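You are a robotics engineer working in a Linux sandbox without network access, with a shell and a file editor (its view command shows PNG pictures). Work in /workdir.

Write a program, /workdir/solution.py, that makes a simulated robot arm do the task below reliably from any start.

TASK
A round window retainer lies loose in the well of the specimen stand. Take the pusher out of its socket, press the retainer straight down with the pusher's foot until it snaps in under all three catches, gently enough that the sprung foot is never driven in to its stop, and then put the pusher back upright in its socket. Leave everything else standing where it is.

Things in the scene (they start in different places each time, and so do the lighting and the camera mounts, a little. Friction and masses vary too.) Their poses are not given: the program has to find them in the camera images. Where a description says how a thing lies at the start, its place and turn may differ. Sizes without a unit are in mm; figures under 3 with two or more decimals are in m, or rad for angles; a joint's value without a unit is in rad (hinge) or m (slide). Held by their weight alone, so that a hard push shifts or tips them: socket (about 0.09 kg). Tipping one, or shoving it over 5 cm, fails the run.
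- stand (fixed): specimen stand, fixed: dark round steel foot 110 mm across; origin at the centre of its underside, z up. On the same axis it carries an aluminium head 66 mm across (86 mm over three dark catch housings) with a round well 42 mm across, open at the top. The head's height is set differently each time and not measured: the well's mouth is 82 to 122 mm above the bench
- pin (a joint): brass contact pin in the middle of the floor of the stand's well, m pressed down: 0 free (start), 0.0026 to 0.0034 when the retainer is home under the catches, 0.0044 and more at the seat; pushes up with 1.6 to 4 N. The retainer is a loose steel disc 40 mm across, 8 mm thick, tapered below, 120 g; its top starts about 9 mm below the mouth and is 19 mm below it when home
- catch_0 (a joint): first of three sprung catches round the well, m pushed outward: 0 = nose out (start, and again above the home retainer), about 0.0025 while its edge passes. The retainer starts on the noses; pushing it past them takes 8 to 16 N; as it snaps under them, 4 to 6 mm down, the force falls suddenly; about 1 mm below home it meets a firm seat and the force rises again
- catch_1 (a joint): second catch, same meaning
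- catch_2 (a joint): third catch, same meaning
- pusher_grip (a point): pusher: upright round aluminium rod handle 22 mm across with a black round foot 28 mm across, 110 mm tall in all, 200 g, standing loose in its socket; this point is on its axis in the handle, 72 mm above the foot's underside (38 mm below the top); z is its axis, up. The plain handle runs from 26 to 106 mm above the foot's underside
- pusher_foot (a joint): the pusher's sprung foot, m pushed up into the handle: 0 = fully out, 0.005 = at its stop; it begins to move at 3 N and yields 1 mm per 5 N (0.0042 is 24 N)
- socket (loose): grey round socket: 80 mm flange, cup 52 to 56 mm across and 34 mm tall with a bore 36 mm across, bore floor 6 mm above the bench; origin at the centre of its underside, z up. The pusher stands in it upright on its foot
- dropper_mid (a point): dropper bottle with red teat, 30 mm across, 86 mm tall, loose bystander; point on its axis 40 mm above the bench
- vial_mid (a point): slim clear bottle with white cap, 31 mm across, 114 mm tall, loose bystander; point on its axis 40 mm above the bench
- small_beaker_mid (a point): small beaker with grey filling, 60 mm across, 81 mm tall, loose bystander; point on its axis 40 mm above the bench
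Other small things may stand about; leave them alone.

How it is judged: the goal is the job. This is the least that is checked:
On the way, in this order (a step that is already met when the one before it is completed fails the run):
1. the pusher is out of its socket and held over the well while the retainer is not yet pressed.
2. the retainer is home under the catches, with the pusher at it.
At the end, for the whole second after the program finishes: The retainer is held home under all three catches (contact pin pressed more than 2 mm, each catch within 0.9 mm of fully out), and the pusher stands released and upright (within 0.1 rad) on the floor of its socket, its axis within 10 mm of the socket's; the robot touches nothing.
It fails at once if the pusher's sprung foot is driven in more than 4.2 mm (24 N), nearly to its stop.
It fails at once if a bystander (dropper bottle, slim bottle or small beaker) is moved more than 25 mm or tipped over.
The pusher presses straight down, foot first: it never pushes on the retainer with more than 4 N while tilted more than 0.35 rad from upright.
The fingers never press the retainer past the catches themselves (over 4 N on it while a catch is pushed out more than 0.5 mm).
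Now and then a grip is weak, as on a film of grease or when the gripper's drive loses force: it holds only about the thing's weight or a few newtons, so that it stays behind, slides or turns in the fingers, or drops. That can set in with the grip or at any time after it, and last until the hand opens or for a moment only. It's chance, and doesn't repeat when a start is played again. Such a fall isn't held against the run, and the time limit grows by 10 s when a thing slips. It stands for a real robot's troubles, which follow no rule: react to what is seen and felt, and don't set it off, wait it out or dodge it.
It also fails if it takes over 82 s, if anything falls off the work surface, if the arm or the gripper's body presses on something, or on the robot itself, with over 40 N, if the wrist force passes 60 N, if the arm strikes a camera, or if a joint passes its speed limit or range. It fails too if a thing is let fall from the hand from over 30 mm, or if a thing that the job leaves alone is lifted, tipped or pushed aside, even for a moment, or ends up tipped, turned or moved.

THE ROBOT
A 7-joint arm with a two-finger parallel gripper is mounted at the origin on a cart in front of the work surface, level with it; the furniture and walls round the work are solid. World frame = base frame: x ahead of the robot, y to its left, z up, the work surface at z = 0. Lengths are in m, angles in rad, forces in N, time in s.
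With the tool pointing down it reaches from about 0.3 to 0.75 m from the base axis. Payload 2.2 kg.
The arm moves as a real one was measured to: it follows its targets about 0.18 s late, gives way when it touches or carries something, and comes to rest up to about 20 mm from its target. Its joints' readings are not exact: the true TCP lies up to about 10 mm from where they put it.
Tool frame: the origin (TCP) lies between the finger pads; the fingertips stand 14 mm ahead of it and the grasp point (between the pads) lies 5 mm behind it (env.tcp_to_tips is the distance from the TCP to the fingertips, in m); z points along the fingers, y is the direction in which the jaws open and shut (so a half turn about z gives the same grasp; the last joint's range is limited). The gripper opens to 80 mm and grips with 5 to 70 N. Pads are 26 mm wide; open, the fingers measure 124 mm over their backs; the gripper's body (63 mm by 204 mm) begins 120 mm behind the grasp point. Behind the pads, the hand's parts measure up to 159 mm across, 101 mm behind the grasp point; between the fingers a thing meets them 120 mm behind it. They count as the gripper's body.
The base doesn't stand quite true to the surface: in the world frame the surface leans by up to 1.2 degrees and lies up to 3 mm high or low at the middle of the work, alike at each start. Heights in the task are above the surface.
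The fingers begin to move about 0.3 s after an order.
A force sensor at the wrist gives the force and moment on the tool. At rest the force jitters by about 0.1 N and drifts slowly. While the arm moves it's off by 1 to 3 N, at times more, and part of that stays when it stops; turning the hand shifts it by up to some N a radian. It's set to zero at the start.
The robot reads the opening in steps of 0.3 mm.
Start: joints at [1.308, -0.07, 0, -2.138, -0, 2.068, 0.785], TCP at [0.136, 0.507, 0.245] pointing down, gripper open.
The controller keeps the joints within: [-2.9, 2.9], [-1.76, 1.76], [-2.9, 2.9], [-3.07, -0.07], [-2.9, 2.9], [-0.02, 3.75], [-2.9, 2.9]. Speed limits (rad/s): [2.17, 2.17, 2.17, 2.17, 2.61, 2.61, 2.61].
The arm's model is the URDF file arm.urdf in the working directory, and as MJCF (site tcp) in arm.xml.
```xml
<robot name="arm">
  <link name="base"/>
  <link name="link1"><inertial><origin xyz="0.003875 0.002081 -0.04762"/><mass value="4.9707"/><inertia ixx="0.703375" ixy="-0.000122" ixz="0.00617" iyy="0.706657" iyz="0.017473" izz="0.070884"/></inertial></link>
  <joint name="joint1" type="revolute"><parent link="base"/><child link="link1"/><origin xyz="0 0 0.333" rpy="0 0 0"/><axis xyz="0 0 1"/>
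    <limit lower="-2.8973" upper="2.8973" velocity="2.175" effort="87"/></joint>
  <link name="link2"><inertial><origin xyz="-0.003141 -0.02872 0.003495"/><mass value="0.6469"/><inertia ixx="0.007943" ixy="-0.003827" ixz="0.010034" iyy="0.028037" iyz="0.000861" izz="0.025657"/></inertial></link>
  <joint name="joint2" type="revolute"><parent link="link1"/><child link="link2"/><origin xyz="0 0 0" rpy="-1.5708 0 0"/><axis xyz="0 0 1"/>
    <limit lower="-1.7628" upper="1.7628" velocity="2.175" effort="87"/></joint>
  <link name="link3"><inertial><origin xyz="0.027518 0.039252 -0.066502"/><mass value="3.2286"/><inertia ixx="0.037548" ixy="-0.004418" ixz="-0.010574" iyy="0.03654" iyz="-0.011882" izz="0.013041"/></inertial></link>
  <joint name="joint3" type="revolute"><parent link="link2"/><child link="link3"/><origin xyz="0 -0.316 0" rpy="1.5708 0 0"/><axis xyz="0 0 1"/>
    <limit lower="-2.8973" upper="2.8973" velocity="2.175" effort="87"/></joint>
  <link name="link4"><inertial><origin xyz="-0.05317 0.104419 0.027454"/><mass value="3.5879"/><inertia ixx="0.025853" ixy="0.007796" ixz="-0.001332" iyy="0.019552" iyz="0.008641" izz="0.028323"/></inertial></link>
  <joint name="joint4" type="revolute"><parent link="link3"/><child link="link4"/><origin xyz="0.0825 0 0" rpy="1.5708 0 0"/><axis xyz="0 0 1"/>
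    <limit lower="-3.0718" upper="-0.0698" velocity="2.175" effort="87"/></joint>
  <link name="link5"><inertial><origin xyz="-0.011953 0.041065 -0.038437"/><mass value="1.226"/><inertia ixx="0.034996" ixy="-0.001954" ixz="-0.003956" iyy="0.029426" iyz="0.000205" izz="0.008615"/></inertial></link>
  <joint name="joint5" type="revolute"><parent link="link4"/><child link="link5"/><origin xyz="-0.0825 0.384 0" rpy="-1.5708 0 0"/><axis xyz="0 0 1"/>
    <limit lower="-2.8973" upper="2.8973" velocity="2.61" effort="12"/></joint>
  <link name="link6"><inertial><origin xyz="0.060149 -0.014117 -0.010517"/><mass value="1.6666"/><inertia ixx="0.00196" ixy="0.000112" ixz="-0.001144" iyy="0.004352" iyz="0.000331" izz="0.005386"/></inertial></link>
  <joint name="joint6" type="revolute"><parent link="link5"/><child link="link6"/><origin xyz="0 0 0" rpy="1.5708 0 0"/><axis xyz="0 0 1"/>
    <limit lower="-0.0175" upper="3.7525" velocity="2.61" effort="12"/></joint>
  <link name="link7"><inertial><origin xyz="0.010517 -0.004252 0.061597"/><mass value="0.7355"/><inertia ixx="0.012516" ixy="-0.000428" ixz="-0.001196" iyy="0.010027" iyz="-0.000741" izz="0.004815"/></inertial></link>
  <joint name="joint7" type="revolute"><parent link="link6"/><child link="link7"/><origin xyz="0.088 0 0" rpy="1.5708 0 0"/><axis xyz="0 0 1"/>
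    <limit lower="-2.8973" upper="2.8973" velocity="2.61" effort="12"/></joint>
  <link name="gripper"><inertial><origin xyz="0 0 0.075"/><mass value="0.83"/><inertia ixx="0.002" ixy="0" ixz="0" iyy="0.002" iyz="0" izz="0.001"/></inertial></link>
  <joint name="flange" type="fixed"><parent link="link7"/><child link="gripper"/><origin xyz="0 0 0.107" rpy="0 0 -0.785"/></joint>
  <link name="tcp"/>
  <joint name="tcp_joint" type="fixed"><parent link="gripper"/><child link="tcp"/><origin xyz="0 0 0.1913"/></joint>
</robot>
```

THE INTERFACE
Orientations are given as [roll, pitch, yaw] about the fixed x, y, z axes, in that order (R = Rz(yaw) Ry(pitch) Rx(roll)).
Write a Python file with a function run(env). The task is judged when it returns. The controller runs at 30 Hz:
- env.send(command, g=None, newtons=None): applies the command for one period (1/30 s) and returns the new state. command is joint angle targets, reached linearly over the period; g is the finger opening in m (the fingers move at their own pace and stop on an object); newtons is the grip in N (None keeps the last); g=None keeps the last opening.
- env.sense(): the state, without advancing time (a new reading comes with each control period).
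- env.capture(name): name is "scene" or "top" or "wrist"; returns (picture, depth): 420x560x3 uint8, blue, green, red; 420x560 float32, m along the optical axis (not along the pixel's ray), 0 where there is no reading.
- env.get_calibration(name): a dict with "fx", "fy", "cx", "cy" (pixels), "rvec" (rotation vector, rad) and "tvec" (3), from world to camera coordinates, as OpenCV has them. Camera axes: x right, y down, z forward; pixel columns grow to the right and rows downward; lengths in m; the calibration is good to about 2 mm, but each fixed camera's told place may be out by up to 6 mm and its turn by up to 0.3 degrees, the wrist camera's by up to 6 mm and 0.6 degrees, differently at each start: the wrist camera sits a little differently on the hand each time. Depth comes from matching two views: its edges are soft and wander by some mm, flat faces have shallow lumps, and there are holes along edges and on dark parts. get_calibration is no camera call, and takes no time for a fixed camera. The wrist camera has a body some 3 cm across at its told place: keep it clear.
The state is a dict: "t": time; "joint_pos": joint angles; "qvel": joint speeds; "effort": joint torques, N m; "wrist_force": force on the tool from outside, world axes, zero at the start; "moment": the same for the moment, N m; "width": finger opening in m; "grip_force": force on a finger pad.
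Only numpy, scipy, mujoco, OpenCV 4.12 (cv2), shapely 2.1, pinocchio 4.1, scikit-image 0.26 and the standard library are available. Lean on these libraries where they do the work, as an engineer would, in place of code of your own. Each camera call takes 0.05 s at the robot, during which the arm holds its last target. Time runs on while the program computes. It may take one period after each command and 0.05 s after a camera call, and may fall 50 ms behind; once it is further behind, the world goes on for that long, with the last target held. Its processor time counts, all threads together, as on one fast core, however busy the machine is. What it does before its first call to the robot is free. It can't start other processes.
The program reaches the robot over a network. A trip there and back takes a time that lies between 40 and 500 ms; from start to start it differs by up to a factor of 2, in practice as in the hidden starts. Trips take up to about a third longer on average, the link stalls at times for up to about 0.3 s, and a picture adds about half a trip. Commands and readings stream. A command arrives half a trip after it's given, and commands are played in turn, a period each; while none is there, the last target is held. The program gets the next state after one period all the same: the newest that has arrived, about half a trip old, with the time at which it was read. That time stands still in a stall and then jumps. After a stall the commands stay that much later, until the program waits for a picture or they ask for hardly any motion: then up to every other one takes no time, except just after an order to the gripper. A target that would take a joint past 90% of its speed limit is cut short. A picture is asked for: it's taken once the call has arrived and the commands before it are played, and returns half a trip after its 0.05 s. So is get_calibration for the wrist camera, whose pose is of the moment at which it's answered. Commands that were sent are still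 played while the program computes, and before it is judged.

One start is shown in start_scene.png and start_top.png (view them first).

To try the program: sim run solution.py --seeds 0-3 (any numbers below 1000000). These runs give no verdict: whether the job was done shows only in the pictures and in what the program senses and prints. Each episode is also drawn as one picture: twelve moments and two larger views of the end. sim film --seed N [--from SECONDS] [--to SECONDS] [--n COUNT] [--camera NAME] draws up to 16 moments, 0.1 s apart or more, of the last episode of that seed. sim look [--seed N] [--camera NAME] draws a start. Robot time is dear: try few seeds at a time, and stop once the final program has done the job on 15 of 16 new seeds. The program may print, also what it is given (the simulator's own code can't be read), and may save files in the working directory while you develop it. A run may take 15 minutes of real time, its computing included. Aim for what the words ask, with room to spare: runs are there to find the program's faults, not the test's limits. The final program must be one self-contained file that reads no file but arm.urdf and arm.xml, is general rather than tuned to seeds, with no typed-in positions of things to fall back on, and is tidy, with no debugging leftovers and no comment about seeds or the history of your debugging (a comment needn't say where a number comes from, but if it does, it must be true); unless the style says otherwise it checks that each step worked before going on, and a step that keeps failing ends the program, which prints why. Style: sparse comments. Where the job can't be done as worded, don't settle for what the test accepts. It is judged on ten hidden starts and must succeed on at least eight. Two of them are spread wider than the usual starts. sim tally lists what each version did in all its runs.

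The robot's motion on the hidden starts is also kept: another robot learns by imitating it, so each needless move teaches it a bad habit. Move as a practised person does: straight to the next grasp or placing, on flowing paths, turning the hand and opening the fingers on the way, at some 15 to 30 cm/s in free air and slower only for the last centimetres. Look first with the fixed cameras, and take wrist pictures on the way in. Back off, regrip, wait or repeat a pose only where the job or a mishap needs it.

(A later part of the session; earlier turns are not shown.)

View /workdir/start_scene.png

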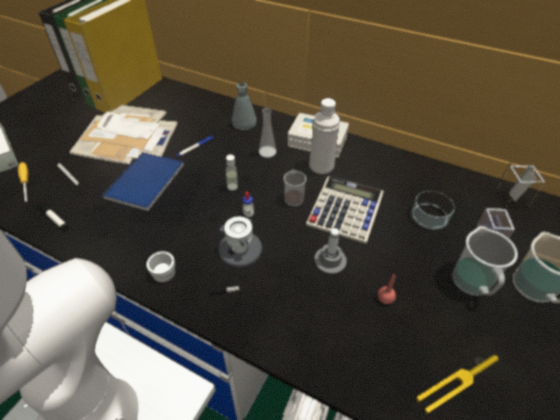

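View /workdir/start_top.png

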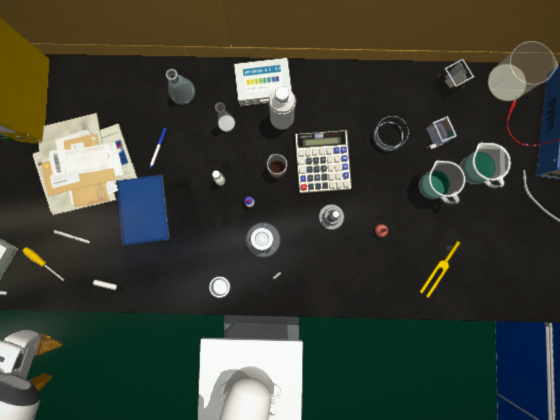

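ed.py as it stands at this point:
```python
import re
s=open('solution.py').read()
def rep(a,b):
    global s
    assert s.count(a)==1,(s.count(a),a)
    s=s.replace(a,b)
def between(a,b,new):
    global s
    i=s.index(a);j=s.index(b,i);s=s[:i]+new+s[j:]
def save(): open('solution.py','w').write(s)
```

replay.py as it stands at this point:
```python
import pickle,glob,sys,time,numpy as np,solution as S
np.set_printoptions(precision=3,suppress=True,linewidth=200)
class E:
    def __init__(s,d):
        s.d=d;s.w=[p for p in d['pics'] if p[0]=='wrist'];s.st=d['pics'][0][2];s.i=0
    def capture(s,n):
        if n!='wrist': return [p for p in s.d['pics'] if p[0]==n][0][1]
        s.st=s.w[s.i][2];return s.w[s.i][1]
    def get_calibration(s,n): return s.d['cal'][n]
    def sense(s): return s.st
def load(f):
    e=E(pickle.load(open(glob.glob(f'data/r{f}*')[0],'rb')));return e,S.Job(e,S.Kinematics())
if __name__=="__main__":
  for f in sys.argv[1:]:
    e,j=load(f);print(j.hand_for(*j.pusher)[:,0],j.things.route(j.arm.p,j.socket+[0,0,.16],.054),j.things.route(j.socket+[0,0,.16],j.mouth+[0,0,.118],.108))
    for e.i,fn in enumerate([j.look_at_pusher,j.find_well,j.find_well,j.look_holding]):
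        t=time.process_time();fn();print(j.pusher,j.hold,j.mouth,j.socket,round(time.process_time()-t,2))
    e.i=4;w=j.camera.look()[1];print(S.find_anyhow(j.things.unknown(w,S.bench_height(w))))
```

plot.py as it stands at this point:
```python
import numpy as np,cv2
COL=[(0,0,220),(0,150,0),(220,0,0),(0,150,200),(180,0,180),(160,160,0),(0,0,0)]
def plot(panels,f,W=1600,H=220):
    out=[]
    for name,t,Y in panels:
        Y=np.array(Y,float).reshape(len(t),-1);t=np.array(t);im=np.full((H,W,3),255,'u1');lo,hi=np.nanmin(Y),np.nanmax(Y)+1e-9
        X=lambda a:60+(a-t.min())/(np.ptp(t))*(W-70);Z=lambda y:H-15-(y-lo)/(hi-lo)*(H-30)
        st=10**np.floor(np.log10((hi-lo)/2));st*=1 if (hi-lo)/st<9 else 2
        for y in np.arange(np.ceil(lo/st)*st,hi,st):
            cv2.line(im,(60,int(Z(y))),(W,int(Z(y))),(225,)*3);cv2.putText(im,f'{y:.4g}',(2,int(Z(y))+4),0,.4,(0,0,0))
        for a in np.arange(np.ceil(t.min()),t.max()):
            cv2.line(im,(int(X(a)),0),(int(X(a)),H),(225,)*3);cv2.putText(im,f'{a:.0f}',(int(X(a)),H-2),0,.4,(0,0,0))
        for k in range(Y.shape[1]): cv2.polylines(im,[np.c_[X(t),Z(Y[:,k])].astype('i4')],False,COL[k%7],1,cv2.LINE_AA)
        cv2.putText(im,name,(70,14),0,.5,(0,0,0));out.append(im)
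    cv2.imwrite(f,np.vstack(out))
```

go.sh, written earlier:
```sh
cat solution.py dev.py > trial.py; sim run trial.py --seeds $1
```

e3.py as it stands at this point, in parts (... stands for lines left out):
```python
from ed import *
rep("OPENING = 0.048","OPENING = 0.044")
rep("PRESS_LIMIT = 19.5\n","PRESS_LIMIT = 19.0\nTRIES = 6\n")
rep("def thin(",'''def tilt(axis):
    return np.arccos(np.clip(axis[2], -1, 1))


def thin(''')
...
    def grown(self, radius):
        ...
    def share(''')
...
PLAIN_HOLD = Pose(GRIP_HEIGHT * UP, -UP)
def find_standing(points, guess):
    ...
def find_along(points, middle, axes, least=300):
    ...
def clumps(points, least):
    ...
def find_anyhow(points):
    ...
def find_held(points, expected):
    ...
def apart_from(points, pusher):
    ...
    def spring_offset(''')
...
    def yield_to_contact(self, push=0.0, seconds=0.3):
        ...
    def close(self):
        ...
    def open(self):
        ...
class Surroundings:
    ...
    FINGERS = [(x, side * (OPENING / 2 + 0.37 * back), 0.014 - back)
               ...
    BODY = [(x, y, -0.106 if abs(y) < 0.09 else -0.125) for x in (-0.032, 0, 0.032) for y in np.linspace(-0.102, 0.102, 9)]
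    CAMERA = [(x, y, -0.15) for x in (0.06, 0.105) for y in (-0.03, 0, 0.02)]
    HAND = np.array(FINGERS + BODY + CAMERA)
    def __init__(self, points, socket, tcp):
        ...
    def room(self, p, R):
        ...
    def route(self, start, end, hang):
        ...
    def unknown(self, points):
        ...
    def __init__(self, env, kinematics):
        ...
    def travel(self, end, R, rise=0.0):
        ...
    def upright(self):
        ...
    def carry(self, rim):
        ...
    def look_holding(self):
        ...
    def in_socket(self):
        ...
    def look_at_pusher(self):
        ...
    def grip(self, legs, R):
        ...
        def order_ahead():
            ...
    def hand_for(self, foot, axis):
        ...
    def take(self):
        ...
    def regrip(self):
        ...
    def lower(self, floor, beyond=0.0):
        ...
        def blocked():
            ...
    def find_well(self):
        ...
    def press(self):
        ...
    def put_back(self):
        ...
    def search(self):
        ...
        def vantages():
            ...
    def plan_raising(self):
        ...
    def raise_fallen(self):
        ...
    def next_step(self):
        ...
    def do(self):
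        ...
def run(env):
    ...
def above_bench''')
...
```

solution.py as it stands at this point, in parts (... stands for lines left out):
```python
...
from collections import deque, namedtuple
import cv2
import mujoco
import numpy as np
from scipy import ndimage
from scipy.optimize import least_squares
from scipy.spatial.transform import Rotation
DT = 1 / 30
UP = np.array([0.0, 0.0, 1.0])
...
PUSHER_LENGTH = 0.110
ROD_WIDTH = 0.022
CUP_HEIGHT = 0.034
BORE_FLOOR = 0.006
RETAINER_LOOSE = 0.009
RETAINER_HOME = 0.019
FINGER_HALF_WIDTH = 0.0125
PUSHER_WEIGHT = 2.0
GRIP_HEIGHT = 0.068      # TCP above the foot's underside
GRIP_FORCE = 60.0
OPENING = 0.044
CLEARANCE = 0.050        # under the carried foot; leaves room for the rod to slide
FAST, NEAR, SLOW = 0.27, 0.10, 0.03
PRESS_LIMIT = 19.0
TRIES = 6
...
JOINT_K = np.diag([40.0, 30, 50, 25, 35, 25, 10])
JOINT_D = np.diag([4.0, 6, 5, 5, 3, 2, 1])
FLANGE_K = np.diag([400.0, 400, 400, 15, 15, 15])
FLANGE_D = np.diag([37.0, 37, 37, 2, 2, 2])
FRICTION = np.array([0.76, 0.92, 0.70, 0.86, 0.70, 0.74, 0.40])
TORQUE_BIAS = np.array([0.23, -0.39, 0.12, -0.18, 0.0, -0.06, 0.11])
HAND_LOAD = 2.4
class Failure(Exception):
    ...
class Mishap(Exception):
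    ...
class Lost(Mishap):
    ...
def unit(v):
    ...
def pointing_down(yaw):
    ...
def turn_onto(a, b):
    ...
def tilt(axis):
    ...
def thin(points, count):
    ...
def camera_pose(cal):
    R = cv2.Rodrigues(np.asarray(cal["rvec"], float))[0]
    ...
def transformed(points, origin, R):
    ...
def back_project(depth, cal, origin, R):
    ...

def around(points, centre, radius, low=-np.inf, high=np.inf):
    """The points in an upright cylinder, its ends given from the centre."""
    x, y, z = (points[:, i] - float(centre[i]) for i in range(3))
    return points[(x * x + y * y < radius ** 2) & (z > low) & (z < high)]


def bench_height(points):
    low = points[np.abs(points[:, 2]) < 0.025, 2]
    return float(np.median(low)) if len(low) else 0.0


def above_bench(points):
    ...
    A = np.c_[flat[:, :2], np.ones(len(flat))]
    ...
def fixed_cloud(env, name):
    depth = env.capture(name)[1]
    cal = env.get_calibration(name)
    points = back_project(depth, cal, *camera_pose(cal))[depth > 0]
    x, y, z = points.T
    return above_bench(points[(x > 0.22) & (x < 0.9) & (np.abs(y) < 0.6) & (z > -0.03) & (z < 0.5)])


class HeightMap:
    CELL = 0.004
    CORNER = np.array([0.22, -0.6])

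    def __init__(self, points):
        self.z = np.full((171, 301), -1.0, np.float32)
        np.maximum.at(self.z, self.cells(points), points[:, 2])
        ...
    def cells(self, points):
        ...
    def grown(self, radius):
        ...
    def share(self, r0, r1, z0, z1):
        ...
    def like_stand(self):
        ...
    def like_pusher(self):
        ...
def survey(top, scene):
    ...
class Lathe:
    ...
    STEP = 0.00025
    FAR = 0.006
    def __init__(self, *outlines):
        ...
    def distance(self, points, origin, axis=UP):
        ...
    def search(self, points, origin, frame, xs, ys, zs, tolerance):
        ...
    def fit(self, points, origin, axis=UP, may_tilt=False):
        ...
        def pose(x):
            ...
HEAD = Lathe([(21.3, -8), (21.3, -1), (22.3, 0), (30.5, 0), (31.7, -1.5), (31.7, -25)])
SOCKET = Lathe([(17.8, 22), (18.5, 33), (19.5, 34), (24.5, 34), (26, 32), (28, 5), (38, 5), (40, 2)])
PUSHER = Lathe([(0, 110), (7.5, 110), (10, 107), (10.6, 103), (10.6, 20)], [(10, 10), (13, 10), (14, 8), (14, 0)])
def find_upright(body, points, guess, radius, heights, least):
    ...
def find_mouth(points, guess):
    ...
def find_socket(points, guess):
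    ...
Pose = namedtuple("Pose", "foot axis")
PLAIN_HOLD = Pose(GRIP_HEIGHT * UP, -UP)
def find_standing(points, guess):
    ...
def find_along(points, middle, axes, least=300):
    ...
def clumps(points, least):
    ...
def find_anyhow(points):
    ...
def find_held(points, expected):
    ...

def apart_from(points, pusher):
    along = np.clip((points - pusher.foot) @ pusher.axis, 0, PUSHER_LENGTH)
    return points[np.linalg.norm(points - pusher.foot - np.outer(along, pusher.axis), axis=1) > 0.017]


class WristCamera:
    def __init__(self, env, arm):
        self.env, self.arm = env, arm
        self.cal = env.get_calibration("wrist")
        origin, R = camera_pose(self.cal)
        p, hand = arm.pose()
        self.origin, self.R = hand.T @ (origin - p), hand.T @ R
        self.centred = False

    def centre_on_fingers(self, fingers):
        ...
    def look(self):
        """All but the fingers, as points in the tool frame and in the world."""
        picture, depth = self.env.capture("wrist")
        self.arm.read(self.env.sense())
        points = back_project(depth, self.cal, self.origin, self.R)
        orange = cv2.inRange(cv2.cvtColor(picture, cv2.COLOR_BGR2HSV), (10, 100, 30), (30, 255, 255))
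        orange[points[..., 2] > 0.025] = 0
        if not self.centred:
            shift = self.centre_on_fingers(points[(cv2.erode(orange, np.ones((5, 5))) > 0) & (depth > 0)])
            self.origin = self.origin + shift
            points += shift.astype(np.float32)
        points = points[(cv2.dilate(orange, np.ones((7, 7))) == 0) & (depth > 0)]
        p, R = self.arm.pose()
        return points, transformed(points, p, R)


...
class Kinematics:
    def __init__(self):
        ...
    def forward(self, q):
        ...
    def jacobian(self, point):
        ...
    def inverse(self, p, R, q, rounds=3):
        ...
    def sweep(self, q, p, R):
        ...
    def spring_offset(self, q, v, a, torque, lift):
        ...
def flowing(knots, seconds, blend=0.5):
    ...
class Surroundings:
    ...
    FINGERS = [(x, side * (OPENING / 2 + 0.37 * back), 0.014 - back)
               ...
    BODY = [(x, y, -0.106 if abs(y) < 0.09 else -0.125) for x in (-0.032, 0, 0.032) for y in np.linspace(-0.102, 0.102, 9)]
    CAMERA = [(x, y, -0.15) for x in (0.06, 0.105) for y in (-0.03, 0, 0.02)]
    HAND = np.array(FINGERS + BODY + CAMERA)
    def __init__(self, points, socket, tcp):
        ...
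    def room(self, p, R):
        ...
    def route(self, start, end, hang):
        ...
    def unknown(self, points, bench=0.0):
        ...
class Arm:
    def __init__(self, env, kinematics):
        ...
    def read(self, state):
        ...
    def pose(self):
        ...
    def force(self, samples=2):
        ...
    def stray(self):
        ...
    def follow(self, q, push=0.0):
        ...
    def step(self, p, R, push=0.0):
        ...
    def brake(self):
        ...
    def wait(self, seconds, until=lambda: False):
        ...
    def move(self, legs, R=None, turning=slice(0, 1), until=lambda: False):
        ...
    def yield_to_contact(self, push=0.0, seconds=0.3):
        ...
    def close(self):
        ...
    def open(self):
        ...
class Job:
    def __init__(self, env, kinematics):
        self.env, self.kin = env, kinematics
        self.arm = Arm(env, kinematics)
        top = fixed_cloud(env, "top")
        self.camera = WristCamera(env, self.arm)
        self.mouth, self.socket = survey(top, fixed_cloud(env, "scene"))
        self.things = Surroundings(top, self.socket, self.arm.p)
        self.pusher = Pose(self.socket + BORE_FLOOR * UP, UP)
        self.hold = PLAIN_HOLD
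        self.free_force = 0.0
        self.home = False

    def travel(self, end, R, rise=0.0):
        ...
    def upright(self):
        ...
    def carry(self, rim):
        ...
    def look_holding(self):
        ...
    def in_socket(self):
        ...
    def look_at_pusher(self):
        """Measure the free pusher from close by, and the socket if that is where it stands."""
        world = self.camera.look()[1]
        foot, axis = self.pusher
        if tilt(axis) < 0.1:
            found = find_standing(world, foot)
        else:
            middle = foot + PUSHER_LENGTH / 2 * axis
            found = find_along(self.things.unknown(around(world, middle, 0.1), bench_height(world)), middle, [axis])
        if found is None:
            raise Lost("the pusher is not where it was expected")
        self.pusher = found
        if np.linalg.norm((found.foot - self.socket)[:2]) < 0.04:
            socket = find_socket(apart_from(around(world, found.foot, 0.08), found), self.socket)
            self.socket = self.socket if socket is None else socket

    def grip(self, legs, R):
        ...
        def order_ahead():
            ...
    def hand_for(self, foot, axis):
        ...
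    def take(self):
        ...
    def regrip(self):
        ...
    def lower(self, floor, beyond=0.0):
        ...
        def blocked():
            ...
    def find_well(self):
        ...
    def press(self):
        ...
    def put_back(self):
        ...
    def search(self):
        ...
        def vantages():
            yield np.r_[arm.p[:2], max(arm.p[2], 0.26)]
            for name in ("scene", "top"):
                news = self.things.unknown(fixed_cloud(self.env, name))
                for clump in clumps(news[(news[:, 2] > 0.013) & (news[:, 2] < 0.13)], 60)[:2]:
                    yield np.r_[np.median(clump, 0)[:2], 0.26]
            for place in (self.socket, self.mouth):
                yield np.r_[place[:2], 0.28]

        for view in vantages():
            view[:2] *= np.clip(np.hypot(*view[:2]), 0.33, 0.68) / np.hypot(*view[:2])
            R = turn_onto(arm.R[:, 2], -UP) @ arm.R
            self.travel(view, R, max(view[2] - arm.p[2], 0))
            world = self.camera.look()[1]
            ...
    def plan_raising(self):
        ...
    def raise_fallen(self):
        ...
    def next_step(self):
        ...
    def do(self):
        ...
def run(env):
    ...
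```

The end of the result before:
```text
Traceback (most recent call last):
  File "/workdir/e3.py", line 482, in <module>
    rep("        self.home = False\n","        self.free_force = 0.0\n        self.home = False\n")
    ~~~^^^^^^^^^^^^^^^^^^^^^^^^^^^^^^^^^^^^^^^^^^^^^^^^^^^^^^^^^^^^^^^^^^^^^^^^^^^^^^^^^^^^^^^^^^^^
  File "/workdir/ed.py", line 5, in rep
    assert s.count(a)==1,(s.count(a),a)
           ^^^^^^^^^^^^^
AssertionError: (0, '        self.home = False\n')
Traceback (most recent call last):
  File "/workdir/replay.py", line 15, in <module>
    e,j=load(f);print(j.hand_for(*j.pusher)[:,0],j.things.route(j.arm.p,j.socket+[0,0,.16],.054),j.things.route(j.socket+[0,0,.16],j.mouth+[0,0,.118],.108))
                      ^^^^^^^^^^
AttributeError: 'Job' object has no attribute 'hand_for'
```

```bash
cd /workdir; sed -i 's/^from ed import \*/exec(open("ed.py").read())/' e3.py; python3 e3.py && python3 replay.py 006 007
```

```text
[ 1.    -0.002  0.   ] [array([0.136, 0.507, 0.243]), array([0.525, 0.206, 0.16 ]), array([0.525, 0.206, 0.16 ])] [array([0.525, 0.206, 0.16 ]), array([ 0.482, -0.144,  0.196]), array([ 0.474, -0.208,  0.197]), array([ 0.474, -0.208,  0.197])]
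Pose(foot=array([0.527, 0.204, 0.013]), axis=array([-0.008, -0.007,  1.   ])) Pose(foot=array([0.   , 0.   , 0.068]), axis=array([-0., -0., -1.])) [ 0.474 -0.208  0.079] [0.525 0.203 0.007] 0.15
Pose(foot=array([ 0.474, -0.207,  0.129]), axis=array([-0.004, -0.007,  1.   ])) Pose(foot=array([ 0.   , -0.001,  0.069]), axis=array([-0.002,  0.009, -1.   ])) [ 0.474 -0.213  0.089] [0.525 0.203 0.007] 0.07
Pose(foot=array([ 0.472, -0.212,  0.068]), axis=array([ 0.003, -0.   ,  1.   ])) Pose(foot=array([ 0.   , -0.001,  0.068]), axis=array([-0.004,  0.008, -1.   ])) [ 0.476 -0.212  0.089] [0.525 0.203 0.007] 0.09
Pose(foot=array([0.524, 0.202, 0.091]), axis=array([0.005, 0.003, 1.   ])) Pose(foot=array([-0.   , -0.001,  0.069]), axis=array([ 0.001,  0.008, -1.   ])) [ 0.476 -0.212  0.089] [0.525 0.203 0.007] 0.06
Pose(foot=array([0.526, 0.202, 0.016]), axis=array([-0.007, -0.008,  1.   ]))
[ 0.992 -0.123 -0.   ] [array([0.136, 0.507, 0.243]), array([ 0.513, -0.186,  0.16 ]), array([ 0.513, -0.186,  0.16 ])] [array([ 0.513, -0.186,  0.16 ]), array([ 0.484, -0.007,  0.216]), array([0.472, 0.064, 0.219]), array([0.472, 0.064, 0.219])]
Pose(foot=array([ 0.516, -0.199,  0.011]), axis=array([ 0.006, -0.002,  1.   ])) Pose(foot=array([0.   , 0.   , 0.068]), axis=array([-0., -0., -1.])) [0.472 0.064 0.101] [ 0.518 -0.199  0.004] 0.12
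Pose(foot=array([0.472, 0.064, 0.15 ]), axis=array([ 0.006, -0.005,  1.   ])) Pose(foot=array([ 0.   , -0.   ,  0.068]), axis=array([ 0.006,  0.006, -1.   ])) [0.48  0.051 0.11 ] [ 0.518 -0.199  0.004] 0.08
Pose(foot=array([0.478, 0.049, 0.089]), axis=array([0.002, 0.006, 1.   ])) Pose(foot=array([ 0.   , -0.   ,  0.068]), axis=array([ 0.002,  0.003, -1.   ])) [0.482 0.051 0.11 ] [ 0.518 -0.199  0.004] 0.09
Pose(foot=array([ 0.517, -0.199,  0.088]), axis=array([0.006, 0.   , 1.   ])) Pose(foot=array([-0.   , -0.   ,  0.068]), axis=array([ 0.007,  0.005, -1.   ])) [0.482 0.051 0.11 ] [ 0.518 -0.199  0.004] 0.07
Pose(foot=array([ 0.517, -0.201,  0.012]), axis=array([0.01 , 0.008, 1.   ]))
```

```bash
cd /workdir; cat > a9.py <<'E'
import pickle,glob,sys,numpy as np,solution as S
from plot import plot
k=S.Kinematics();P=[]
for f in sorted(glob.glob('data/r*'))[-int(sys.argv[1]):]:
    L=pickle.load(open(f,'rb'))['log'];t=np.array([l[1]['t'] for l in L]);F=np.array([l[1]['wrist_force'] for l in L]);i=F[:,2].argmax()
    p=np.array([k.forward(l[1]['joint_pos'])[0] for l in L]);g=np.array([l[1]['grip_force'] for l in L])
    d=np.diff(F[:,2]);j=max(i-25,0)+(F[max(i-25,0):i,2]-np.maximum.accumulate(F[max(i-25,0):i,2])).argmin()
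    z=np.median(F[i-130:i-95,2]);print(f,'catch %.1f peak %.1f'%(F[j-20:j,2].max()+1.9,F[i,2]+1.9),'stalls',np.diff(t)[(np.diff(t)>.1)&(np.diff(t)<.45)].round(2),'r %.2f'%np.hypot(*p[i,:2]))
    P.append((f+' Fz, z cm, grip/10, w cm',t,np.c_[F[:,2],p[:,2]*100,g/10,[l[1]['width']*100 for l in L]]))
plot(P,'a.png',H=200)
E
sh go.sh 2-7; python3 a9.py 6
```

View /workdir/a.png

```text
seed 2: ran (20.06 s, 0.63 s of it while the program computed)
  peaks (forces smoothed over 0.04 s; joint_speed as a share of its limit): {'wrist_N': 10.68, 'joint_speed': 0.27}
  printed:
       t 3.7 pusher [512.37 105.34   9.89] [0.   0.01 1.  ] rel socket [ 1.86 -1.01  6.02]
       t 7.6 hold [ 0.04  0.58 68.46] [-0. -0. -1.] foot [ 458.66 -128.31  135.42] mouth [ 458.71 -127.57   86.31] grip 60
       t 12.7 hold [ 0.09  0.14 68.11] [-0.  0. -1.] foot [ 457.27 -133.2    71.13] mouth [ 457.06 -133.34   92.26] grip 60
    pressed with up to 11.7 N; the foot stands 20.3 mm deep
       t 14.9 hold [-0.12  0.12 68.35] [-0.  0. -1.] foot [509.76 105.9   88.02] mouth [ 458.97 -131.91   92.21] grip 60
       t 18.6 pusher [510.57 103.63  10.83] [-0.    0.02  1.  ] rel socket [ 0.06 -2.47  5.95]
    done: the retainer is home and the pusher stands in its socket
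    data/r010_1671.pkl t= 18.6833
seed 3: ran (22.06 s, 0.44 s of it while the program computed)
  peaks (forces smoothed over 0.04 s; joint_speed as a share of its limit): {'wrist_N': 9.92, 'joint_speed': 0.4}
  printed:
       t 4.8 pusher [ 403.91 -175.73   11.99] [0.   0.01 1.  ] rel socket [0.12 0.5  6.06]
       t 9.3 hold [ 0.55 -0.23 67.79] [ 0.  0. -1.] foot [493.98 127.41 150.83] mouth [493.18 127.44 100.67] grip 60
       t 14.0 hold [ 0.71 -0.36 67.53] [-0.  0. -1.] foot [500.8  126.4   90.22] mouth [500.14 127.31 110.48] grip 60
    pressed with up to 9.5 N; the foot stands 20.5 mm deep
       t 16.7 hold [ 0.55 -0.11 67.76] [ 0.  0. -1.] foot [ 403.59 -176.51   89.82] mouth [502.76 128.3  111.37] grip 60
       t 20.6 pusher [ 403.52 -177.06   13.91] [0. 0. 1.] rel socket [-0.32 -1.02  6.13]
    done: the retainer is home and the pusher stands in its socket
    data/r009_1670.pkl t= 20.5917
seed 4: ran (21.3 s, 0.47 s of it while the program computed)
  peaks (forces smoothed over 0.04 s; joint_speed as a share of its limit): {'wrist_N': 10.3, 'joint_speed': 0.28}
  printed:
       t 4.3 pusher [507.86  85.05   6.36] [0. 0. 1.] rel socket [2.86 0.24 5.87]
       t 8.5 hold [-0.61 -0.61 68.58] [ 0.    0.01 -1.  ] foot [ 458.94 -145.81  146.96] mouth [ 460.   -146.     97.48] grip 60
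       t 13.6 hold [-0.2  -0.52 68.38] [-0.    0.01 -1.  ] foot [ 472.76 -153.05   80.73] mouth [ 471.41 -152.21  101.72] grip 60
    pressed with up to 10.0 N; the foot stands 20.8 mm deep
       t 15.9 hold [-0.3  -0.52 68.55] [ 0.    0.01 -1.  ] foot [504.2   84.41  84.4 ] mouth [ 474.28 -151.91  102.07] grip 60
       t 19.8 pusher [504.38  84.51   7.49] [-0.  0.  1.] rel socket [ 0.19 -0.93  5.88]
    done: the retainer is home and the pusher stands in its socket
    data/r011_1674.pkl t= 19.8667
seed 5: ran (21.42 s, 0.48 s of it while the program computed)
  peaks (forces smoothed over 0.04 s; joint_speed as a share of its limit): {'wrist_N': 10.26, 'joint_speed': 0.37}
  printed:
       t 4.9 pusher [ 461.16 -205.27    7.55] [0.   0.02 1.  ] rel socket [-0.06 -0.48  5.79]
       t 9.0 hold [ 0.4  -0.28 68.14] [-0.  0. -1.] foot [449.69  53.19 139.47] mouth [448.67  52.    89.42] grip 60
       t 13.9 hold [ 0.6  -0.1  67.99] [-0.  0. -1.] foot [454.82  43.89  73.64] mouth [453.78  44.98  95.28] grip 60
    pressed with up to 10.0 N; the foot stands 20.8 mm deep
       t 16.2 hold [ 0.3   0.56 68.16] [ 0.   -0.01 -1.  ] foot [ 459.86 -206.43   86.73] mouth [456.62  45.76  95.14] grip 60
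       t 20.0 pusher [ 460.68 -207.75    9.05] [-0.    0.02  1.  ] rel socket [-0.41 -3.68  5.76]
    done: the retainer is home and the pusher stands in its socket
    data/r008_1673.pkl t= 20.025
seed 6: ran (21.94 s, 0.44 s of it while the program computed)
  peaks (forces smoothed over 0.04 s; joint_speed as a share of its limit): {'wrist_N': 9.55, 'joint_speed': 0.28}
  printed:
       t 4.4 pusher [489.93 169.    15.  ] [-0.  0.  1.] rel socket [-1.48 -0.46  6.11]
       t 8.8 hold [-0.79 -0.4  68.26] [ 0.  0. -1.] foot [ 450.61 -126.82  163.34] mouth [ 451.68 -127.03  113.43] grip 60
       t 13.6 hold [-0.49 -0.68 68.01] [-0.    0.01 -1.  ] foot [ 454.68 -129.01  104.38] mouth [ 453.42 -128.45  124.1 ] grip 60
    pressed with up to 10.2 N; the foot stands 20.4 mm deep
       t 16.4 hold [-0.81  0.1  68.25] [ 0. -0. -1.] foot [490.72 167.9   93.23] mouth [ 456.55 -128.1   125.31] grip 60
       t 20.4 pusher [491.72 169.62  16.2 ] [-0. -0.  1.] rel socket [ 0.63 -0.45  6.34]
    done: the retainer is home and the pusher stands in its socket
    data/r012_1703.pkl t= 20.475
seed 7: ran (22.45 s, 0.58 s of it while the program computed)
  peaks (forces smoothed over 0.04 s; joint_speed as a share of its limit): {'wrist_N': 9.97, 'joint_speed': 0.37}
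  printed:
       t 5.3 pusher [ 474.77 -267.72   10.59] [0.01 0.01 1.  ] rel socket [0.73 1.63 6.21]
       t 9.5 hold [ 0.29 -0.11 67.77] [ 0.01  0.   -1.  ] foot [532.74   8.33 143.29] mouth [532.    8.   92.5] grip 60
       t 14.6 hold [ 0.57  0.2  67.53] [ 0.01 -0.   -1.  ] foot [534.9    1.96  78.83] mouth [533.58   3.27  98.46] grip 60
    pressed with up to 12.3 N; the foot stands 20.4 mm deep
       t 17.0 hold [ 0.74  0.63 67.81] [ 0.   -0.01 -1.  ] foot [ 473.74 -270.06   89.31] mouth [536.41   3.94  99.75] grip 60
       t 20.9 pusher [ 472.71 -269.88   12.01] [0.01 0.01 1.  ] rel socket [-0.78 -1.3   6.29]
    done: the retainer is home and the pusher stands in its socket
    data/r013_1707.pkl t= 20.9833
seed 2 drawn, picture: /workdir/pics/film_14_2.png
seed 3 drawn, picture: /workdir/pics/film_14_3.png
seed 4 drawn, picture: /workdir/pics/film_14_4.png
seed 5 drawn, picture: /workdir/pics/film_14_5.png
seed 6 drawn, picture: /workdir/pics/film_14_6.png
seed 7 drawn, picture: /workdir/pics/film_14_7.png
6 run
data/r008_1673.pkl catch 9.8 peak 12.9 stalls [0.4  0.45 0.13] r 0.45
data/r009_1670.pkl catch 9.1 peak 12.7 stalls [0.22] r 0.51
data/r010_1671.pkl catch 10.1 peak 13.5 stalls [0.4  0.4  0.14 0.41 0.17] r 0.47
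data/r011_1674.pkl catch 9.7 peak 13.1 stalls [0.12 0.12] r 0.49
data/r012_1703.pkl catch 9.7 peak 12.0 stalls [0.12 0.18 0.25 0.16] r 0.47
data/r013_1707.pkl catch 9.7 peak 13.0 stalls [0.15 0.28 0.1 ] r 0.53
```

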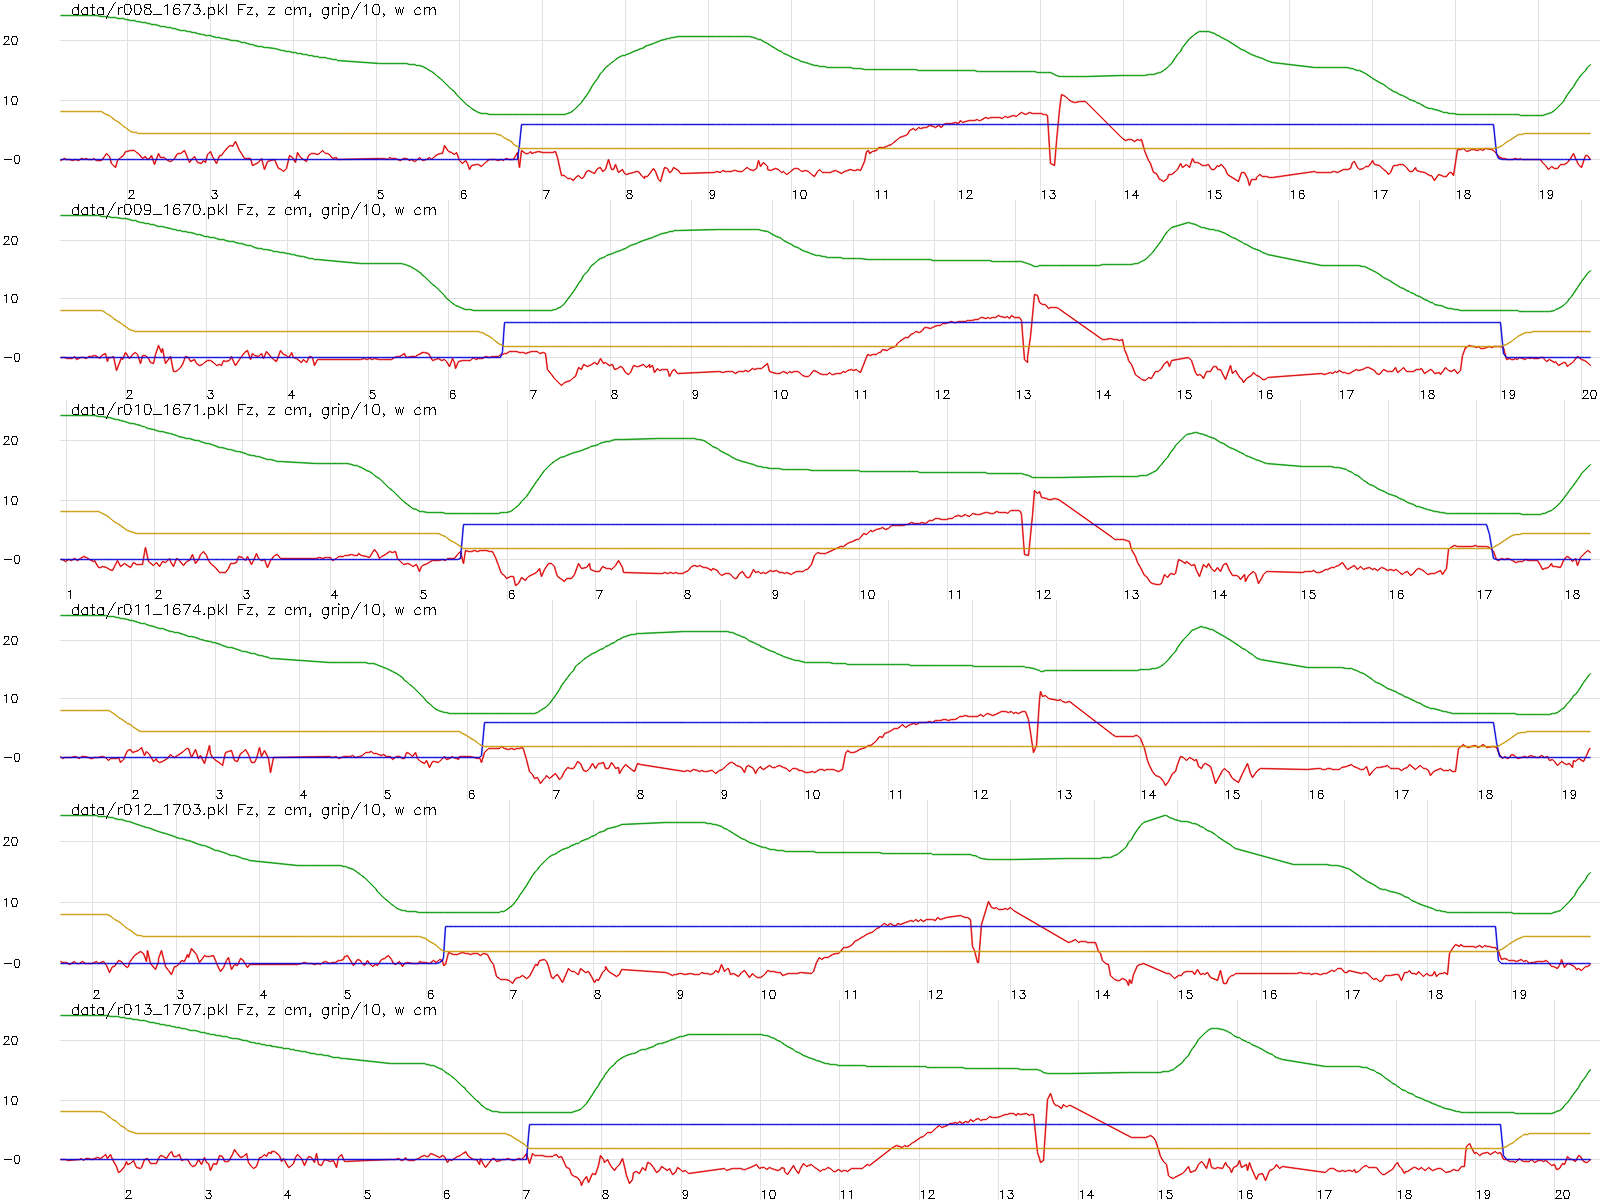

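```bash
cd /workdir; cat > a10.py <<'E'
from replay import *
np.set_printoptions(precision=1,suppress=True,linewidth=200)
def plane(points):
    flat=S.thin(points[np.abs(points[:,2])<0.025],4000).astype(float);A=np.c_[flat[:,:2],np.ones(len(flat))];keep=np.abs(flat[:,2]-np.median(flat[:,2]))<.005
    for band in (.004,.003,.002,.002):
        pl=np.linalg.lstsq(A[keep],flat[keep,2],rcond=None)[0];keep=np.abs(A@pl-flat[:,2])<band
    return -pl[:2]*1e3
for f in range(6,14):
    e,j=load('%03d'%f);o=[]
    for n in('top','scene'):
        c=e.get_calibration(n);dp=e.capture(n)[1];P=S.back_project(dp,c,*S.camera_pose(c))[dp>0];o.append(plane(P[(P[:,0]>.3)&(P[:,0]<.8)&(abs(P[:,1])<.5)]))
    N=[];lk=j.camera.look
    def look():
        r=lk();N.append(plane(r[1]));return r
    j.camera.look=look
    e.i=0;j.look_at_pusher();s0=j.socket;ax=j.pusher.axis;e.i=1;j.find_well();m0=j.mouth;e.i=2;j.find_well();m1=j.mouth;e.i=3;s1=S.find_socket(j.look_holding(),j.socket);e.i=4;j.look_at_pusher()
    print(f,o,'wrist',*N,'axis',ax[:2]*1e3,'dmouth',(m1-m0)*1e3,'dsock',(s1-s0)*1e3,(j.socket-s1)*1e3,'end',(j.pusher.foot-j.socket)*1e3)
E
python3 a10.py | sed 's/array//g'
```

```text
Traceback (most recent call last):
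  File "/workdir/a10.py", line 16, in <module>
    e.i=0;j.look_at_pusher();s0=j.socket;ax=j.pusher.axis;e.i=1;j.find_well();m0=j.mouth;e.i=2;j.find_well();m1=j.mouth;e.i=3;s1=S.find_socket(j.look_holding(),j.socket);e.i=4;j.look_at_pusher()
                                                                                                                                                                                ~~~~~~~~~~~~~~~~^^
  File "/workdir/solution.py", line 622, in look_at_pusher
    raise Lost("the pusher is not where it was expected")
solution.Lost: the pusher is not where it was expected
```

```bash
cd /workdir; wc solution.py; sed -i 's/e.i=4;j.look_at/e.i=4;j.pusher=S.Pose(s1+.006*S.UP,S.UP);j.look_at/' a10.py; python3 a10.py | sed 's/array//g'
```

```text
  852  4555 37619 solution.py
6 [([ 4.2, -2.8]), ([ 9.8, -8.2])] wrist [-6.5 -7.7] [0.5 1. ] [-2.   1.1] [-6.7 -7.8] [-8.5 -8.5] axis [-8.5 -7.3] dmouth [1.7 1.  0.2] dsock [-0.4  0.  -0.3] [0.8 0.1 3.2] end [ 1.  -1.4  6. ]
7 [([ 6.5, -5.9]), ([ 4.8, -6.4])] wrist [0.  5.6] [-5.4  1.5] [-7.2  0.7] [-1.   6.1] [-0.2  6.2] axis [ 5.5 -1.9] dmouth [ 1.2  0.8 -0.1] dsock [-0.2 -0.1  0.2] [-0.1  0.1  1.1] end [-1.1 -1.8  6.1]
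8 [([ 5.8, -3. ]), ([ 6.7, -1.2])] wrist [-0.6  8.9] [-6.7  5.3] [-13.8   3.9] [-1.7  9.4] [-1.8 10.2] axis [ 3.6 20.5] dmouth [ 2.9  0.8 -0.1] dsock [-0.6 -0.2  0.3] [0.4 1.  1.2] end [-0.4 -3.7  5.8]
9 [([2.5, 0.4]), ([ 3.6, -0.5])] wrist [2. 3.] [-4.6 -2. ] [-11.4  -4.5] [0.7 3.7] [0.4 4.2] axis [4.3 8.4] dmouth [2.6 1.  0.9] dsock [0.3 0.5 0.9] [-0.2 -0.3  1. ] end [-0.3 -1.   6.1]
10 [([ 2.3, -4.1]), ([ 6.2, -7.5])] wrist [-7.4  7.3] [-3.5 12.9] [-8.6 13.5] [-7.2  7.3] [-8.   7.5] axis [ 2.3 11.9] dmouth [ 1.9  1.4 -0.1] dsock [-0.   1.2 -0.1] [ 0.  -1.5  1.1] end [ 0.1 -2.5  5.9]
11 [([ 7.2, -3. ]), ([ 7.8, -2.7])] wrist [-4.2  0.6] [-0.  6.] [-7.3  7.6] [-4.1  0.6] [-4.9  0.9] axis [0.3 2. ] dmouth [2.9 0.3 0.3] dsock [-0.5  1.4  0.2] [-0.3 -0.8  1. ] end [ 0.2 -0.9  5.9]
12 [([ 2.8, -0.8]), ([ 3.1, -2.9])] wrist [-4.3 -2.4] [0.8 4.8] [-6.3  6.3] [-4.4 -2.2] [-5.7 -2.2] axis [-1.   3.8] dmouth [3.1 0.4 1.2] dsock [-0.2  1.5 -0.2] [-0.1 -0.9  1.2] end [ 0.6 -0.4  6.3]
13 [([-0. , -3.8]), ([ 6.5, -4.1])] wrist [6.7 9.6] [1.2 6.3] [-6.2  5.2] [5.7 9.9] [ 5.7 10.6] axis [ 8.1 10.9] dmouth [2.8 0.7 1.3] dsock [-0.2  0.8  0.5] [-0.4 -0.1  0.8] end [-0.8 -1.3  6.3]
```

```bash
cd /workdir; cat > e4.py <<'E'
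exec(open("ed.py").read())
between("def bench_height","class HeightMap",'''def bench_plane(points, band):
    """(a, b, c) of the bench z = a x + b y + c, or None."""
    flat = thin(points[np.abs(points[:, 2]) < 0.025], 4000).astype(float)
    if len(flat) < 1000:
        return None
    A = np.c_[flat[:, :2], np.ones(len(flat))]
    plane = np.r_[0, 0, np.median(flat[:, 2])]
    for widened in (2.5, 1.5, 1, 1):
        keep = np.abs(A @ plane - flat[:, 2]) < band * widened
        plane = np.linalg.lstsq(A[keep], flat[keep, 2], rcond=None)[0]
    return plane


def fixed_view(env, name):
    """A fixed camera's points with z measured from the bench, and the bench's normal."""
    depth = env.capture(name)[1]
    cal = env.get_calibration(name)
    points = back_project(depth, cal, *camera_pose(cal))[depth > 0]
    x, y, z = points.T
    points = points[(x > 0.22) & (x < 0.9) & (np.abs(y) < 0.6) & (z > -0.03) & (z < 0.5)]
    plane = bench_plane(points, 0.005)
    if plane is None:
        raise Failure(f"the {name} camera doesn't show the bench")
    points[:, 2] -= points[:, 0] * plane[0] + points[:, 1] * plane[1] + plane[2]
    return points, unit(np.r_[-plane[:2], 1])


''')
rep('''    def __init__(self, env, arm):
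        self.env, self.arm = env, arm
''','''    def __init__(self, env, arm, normal):
        self.env, self.arm, self.normal = env, arm, normal
        self.bench = 0.0
''')
rep('''        return points, transformed(points, p, R)
''','''        # The bench's apparent lean shows how the mount and the joint readings are askew.
        sample = transformed(thin(points, 12000).copy(), p, R)
        plane = bench_plane(sample, 0.002)
        if plane is not None and np.hypot(*plane[:2]) < 0.04:
            points = transformed(points, np.zeros(3), R.T @ turn_onto(np.r_[-plane[:2], 1], self.normal) @ R)
            self.bench = plane @ np.r_[p[:2], 1]
        return points, transformed(points, p, R)
''')
rep('''        top = fixed_cloud(env, "top")
        self.camera = WristCamera(env, self.arm)
        self.mouth, self.socket = survey(top, fixed_cloud(env, "scene"))
''','''        top, top_normal = fixed_view(env, "top")
        scene, scene_normal = fixed_view(env, "scene")
        self.camera = WristCamera(env, self.arm, unit(top_normal + scene_normal))
        self.mouth, self.socket = survey(top, scene)
''')
rep("fixed_cloud(self.env, name))","fixed_view(self.env, name)[0])")
s=s.replace("bench_height(world)","self.camera.bench")
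save()
E
python3 e4.py; python3 a10.py | sed 's/array//g' | cut -c40-
cat > inj.py <<'E'

_send=_Log.send
_J=[None];_ji=Job.__init__
def _jinit(s,*a): _ji(s,*a);_J[0]=s
Job.__init__=_jinit
_I=dict(n=0,t=None)
def _isend(s,q,g=None,n=None):
    j=_J[0];a=j.arm;I=_I
    if I['t'] is None and a.holding:
        u=np.linalg.norm((a.p-j.socket)[:2])/np.linalg.norm((j.mouth-j.socket)[:2])
        if dict(stay=True,drop=u>.2,dropback=j.home and u<.8,well=j.home,press=u>.9 and a.p[2]<j.mouth[2]+.066,slide=u>.2)[MODE]:
            I['t']=0;print('inject',MODE,a.state['t'])
    if I['t'] is not None and I['t']>=0:
        I['t']+=1
        if g>0.03 or I['t']>dict(stay=24,drop=9,dropback=9,well=24,press=999,slide=4)[MODE]: I['t']=-1
        else: g=dict(slide=.0225,press=.0218).get(MODE,.026 if 'drop' not in MODE else .03);n=5 if MODE=='press' else n
    return _send(s,q,g,n)
_Log.send=_isend
E
cat > gi.sh <<'E'
(cat solution.py dev.py; echo "MODE='$1'"; cat inj.py) > trial_$1.py; sim run trial_$1.py --seeds $2
E
sh gi.sh stay 8 ; sh gi.sh drop 9-10; sh gi.sh press 11
```

```text
t [ 6.8 -6. ] [ 7.3 -6. ] [ 7.3 -6.2] [ 7.2 -5.9] [ 7.1 -5.9] axis [ 5.3 -5.5] dmouth [1.9 0.4 0.2] dsock [-0.4  0.  -0.3] [0.3 0.  3.2] end [ 0.7 -1.5  6.1]
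t [ 5.7 -6.6] [ 5.5 -6.6] [ 5.7 -6.8] [ 5.3 -6.5] [ 5.3 -6.8] axis [ 11.3 -14.4] dmouth [1.8 0.3 0. ] dsock [-0.3 -0.1  0.4] [-0.1  0.4  1.1] end [-1.2 -1.6  6.1]
t [ 6.9 -2.4] [ 6.5 -2.6] [ 6.5 -2.4] [ 6.7 -2.7] [ 6.7 -2.4] axis [10.9  9.1] dmouth [ 3.3  0.2 -0.2] dsock [-0.7 -0.3  0.4] [0.3 1.3 1.2] end [-0.6 -3.5  5.8]
[ 4.8 -0.1] [5. 0.] [ 5.  -0.1] [4.7 0. ] [4.9 0. ] axis [7.1 5.2] dmouth [2.8 0.9 0.8] dsock [0.1 0.5 0.9] [-0.4 -0.1  1. ] end [-0.4 -0.9  6.2]
st [ 3.9 -6.3] [ 3.6 -6.7] [ 3.8 -6.4] [ 3.7 -6.5] [ 3.6 -6.6] axis [13.5 -1.7] dmouth [ 2.1  0.3 -0.1] dsock [ 0.1  1.1 -0. ] [-0.3 -1.2  1. ] end [-0.2 -2.2  6. ]
st [ 8.  -2.9] [ 8.3 -3.1] [ 8.2 -2.8] [ 8.6 -3. ] [ 8.3 -3. ] axis [12.5 -1.5] dmouth [ 3.  -0.2  0.3] dsock [-0.4  1.4  0.3] [-0.7 -0.7  1. ] end [-0.  -0.9  6. ]
st [ 3.6 -2.1] [ 3.2 -2.1] [ 3.6 -1.9] [ 3.6 -2.1] [ 3.5 -2. ] axis [6.9 4.2] dmouth [ 2.8 -0.1  1.2] dsock [-0.2  1.5 -0.2] [-0.4 -0.9  1.2] end [ 0.5 -0.5  6.4]
st [ 3.3 -4.7] [ 2.6 -4.7] [ 2.8 -4.8] [ 3.1 -4.7] [ 3.1 -4.7] axis [ 4.5 -3.4] dmouth [ 2.5 -0.1  1.3] dsock [-0.3  0.8  0.6] [-0.4  0.3  0.9] end [-0.7 -1.   6.3]
seed 8: ran (28.04 s, 0.68 s of it while the program computed)
  peaks (forces smoothed over 0.04 s; joint_speed as a share of its limit): {'wrist_N': 10.31, 'joint_speed': 0.3}
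  printed:
       t 4.1 pusher [521.43  98.3   12.64] [ 0.02 -0.01  1.  ] rel socket [-1.39  1.12  5.85]
    inject stay 6.025
    mishap: the pusher slipped out of the fingers
       t 11.7 pusher [523.49  96.31  12.97] [-0.  0.  1.] rel socket [ 1.15 -1.82  5.78]
       t 15.5 hold [ 0.19 -0.51 68.7 ] [ 0.01  0.01 -1.  ] foot [474.63 -73.   138.56] mouth [473.69 -73.08  89.15] grip 60
       t 20.6 hold [-0.26 -0.82 68.42] [ 0.01  0.01 -1.  ] foot [479.03 -77.54  78.28] mouth [478.01 -77.22  99.64] grip 60
    pressed with up to 10.4 N; the foot stands 20.7 mm deep
       t 22.6 hold [-0.06 -0.41 68.75] [ 0.01  0.01 -1.  ] foot [522.36  96.98  91.75] mouth [481.52 -75.71  99.46] grip 60
       t 26.6 pusher [522.3   96.7   13.37] [ 0.01 -0.    1.  ] rel socket [ 0.03 -0.99  5.82]
    done: the retainer is home and the pusher stands in its socket
    data/r014_1865.pkl t= 26.5917
seed 8 drawn, picture: /workdir/pics/film_15_8.png
1 run
seed 9: ran (10.12 s, 0.38 s of it while the program computed)
  peaks (forces smoothed over 0.04 s; joint_speed as a share of its limit): {'wrist_N': 3.44, 'joint_speed': 0.35}
  printed:
       t 4.6 pusher [ 441.01 -115.14   10.4 ] [ 0.01 -0.    1.  ] rel socket [-0.8   0.06  6.37]
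    inject drop 7.325
    stopped: the fingers hold something, but it doesn't look like the pusher
    data/r015_1888.pkl t= 8.7
seed 10: ran (29.74 s, 0.43 s of it while the program computed)
  peaks (forces smoothed over 0.04 s; joint_speed as a share of its limit): {'wrist_N': 10.09, 'joint_speed': 0.27}
  printed:
       t 4.3 pusher [530.3   95.56   7.65] [ 0.01 -0.    1.  ] rel socket [-1.95 -0.27  6.15]
    inject drop 7.275
    mishap: the pusher slipped out of the fingers
       t 12.5 pusher [526.34 -68.11   1.44] [ 0. -0.  1.] rel socket [  -5.91 -163.95   -0.07]
       t 16.5 hold [ 0.79 -0.68 68.7 ] [ 0.01  0.01 -1.  ] foot [ 521.88 -214.36  142.21] mouth [ 521.29 -214.71   93.16] grip 27
       t 21.6 hold [ 0.53 -1.02 66.26] [ 0.02  0.01 -1.  ] foot [ 525.25 -219.94   76.83] mouth [ 524.79 -219.66   96.49] grip 60
    pressed with up to 10.3 N; the foot stands 20.4 mm deep
       t 24.2 hold [ 0.39 -0.55 66.52] [ 0.02  0.01 -1.  ] foot [531.25  94.86  85.37] mouth [ 527.48 -219.92   97.74] grip 60
       t 28.2 pusher [531.17  94.41   8.84] [0.01 0.01 1.  ] rel socket [-0.75 -2.27  6.12]
    done: the retainer is home and the pusher stands in its socket
    data/r016_1890.pkl t= 28.2917
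seed 9 drawn, picture: /workdir/pics/film_17_9.png
seed 10 drawn, picture: /workdir/pics/film_17_10.png
2 run
seed 11: ran (27.03 s, 0.45 s of it while the program computed)
  peaks (forces smoothed over 0.04 s; joint_speed as a share of its limit): {'wrist_N': 9.65, 'joint_speed': 0.3}
  printed:
       t 4.0 pusher [501.14  36.37   8.09] [0.02 0.   1.  ] rel socket [ 0.34 -0.53  6.29]
       t 8.6 hold [-0.46 -0.12 68.05] [ 0.01  0.01 -1.  ] foot [ 378.49 -310.51  151.71] mouth [ 377.79 -310.32  101.31] grip 60
    inject press 9.4667
       t 12.2 hold [ 3.3   0.02 52.57] [ 0.03  0.   -1.  ] foot [ 391.33 -314.74   94.81] mouth [ 387.41 -312.48  104.53] grip 0
    pressed with up to 3.1 N; the foot stands 10.3 mm deep
    the pusher has slid in the fingers: gripping again
       t 14.7 hold [-1.3  -0.41 68.46] [ 0.03  0.01 -1.  ] foot [ 390.15 -314.12   94.51] mouth [ 390.15 -313.64  105.15] grip 60
       t 19.1 hold [-2.09 -0.32 68.15] [ 0.04  0.01 -1.  ] foot [ 388.29 -312.8    84.49] mouth [ 388.55 -312.6   104.68] grip 60
    pressed with up to 11.4 N; the foot stands 20.2 mm deep
       t 21.7 hold [-2.09  0.22 68.42] [ 0.04  0.   -1.  ] foot [500.53  36.01  86.43] mouth [ 390.22 -313.58  105.25] grip 60
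       t 25.6 pusher [499.67  36.88   9.58] [0.02 0.   1.  ] rel socket [-0.8  -0.82  6.44]
    done: the retainer is home and the pusher stands in its socket
    data/r017_1931.pkl t= 25.6333
seed 11 drawn, picture: /workdir/pics/film_18_11.png
1 run
```

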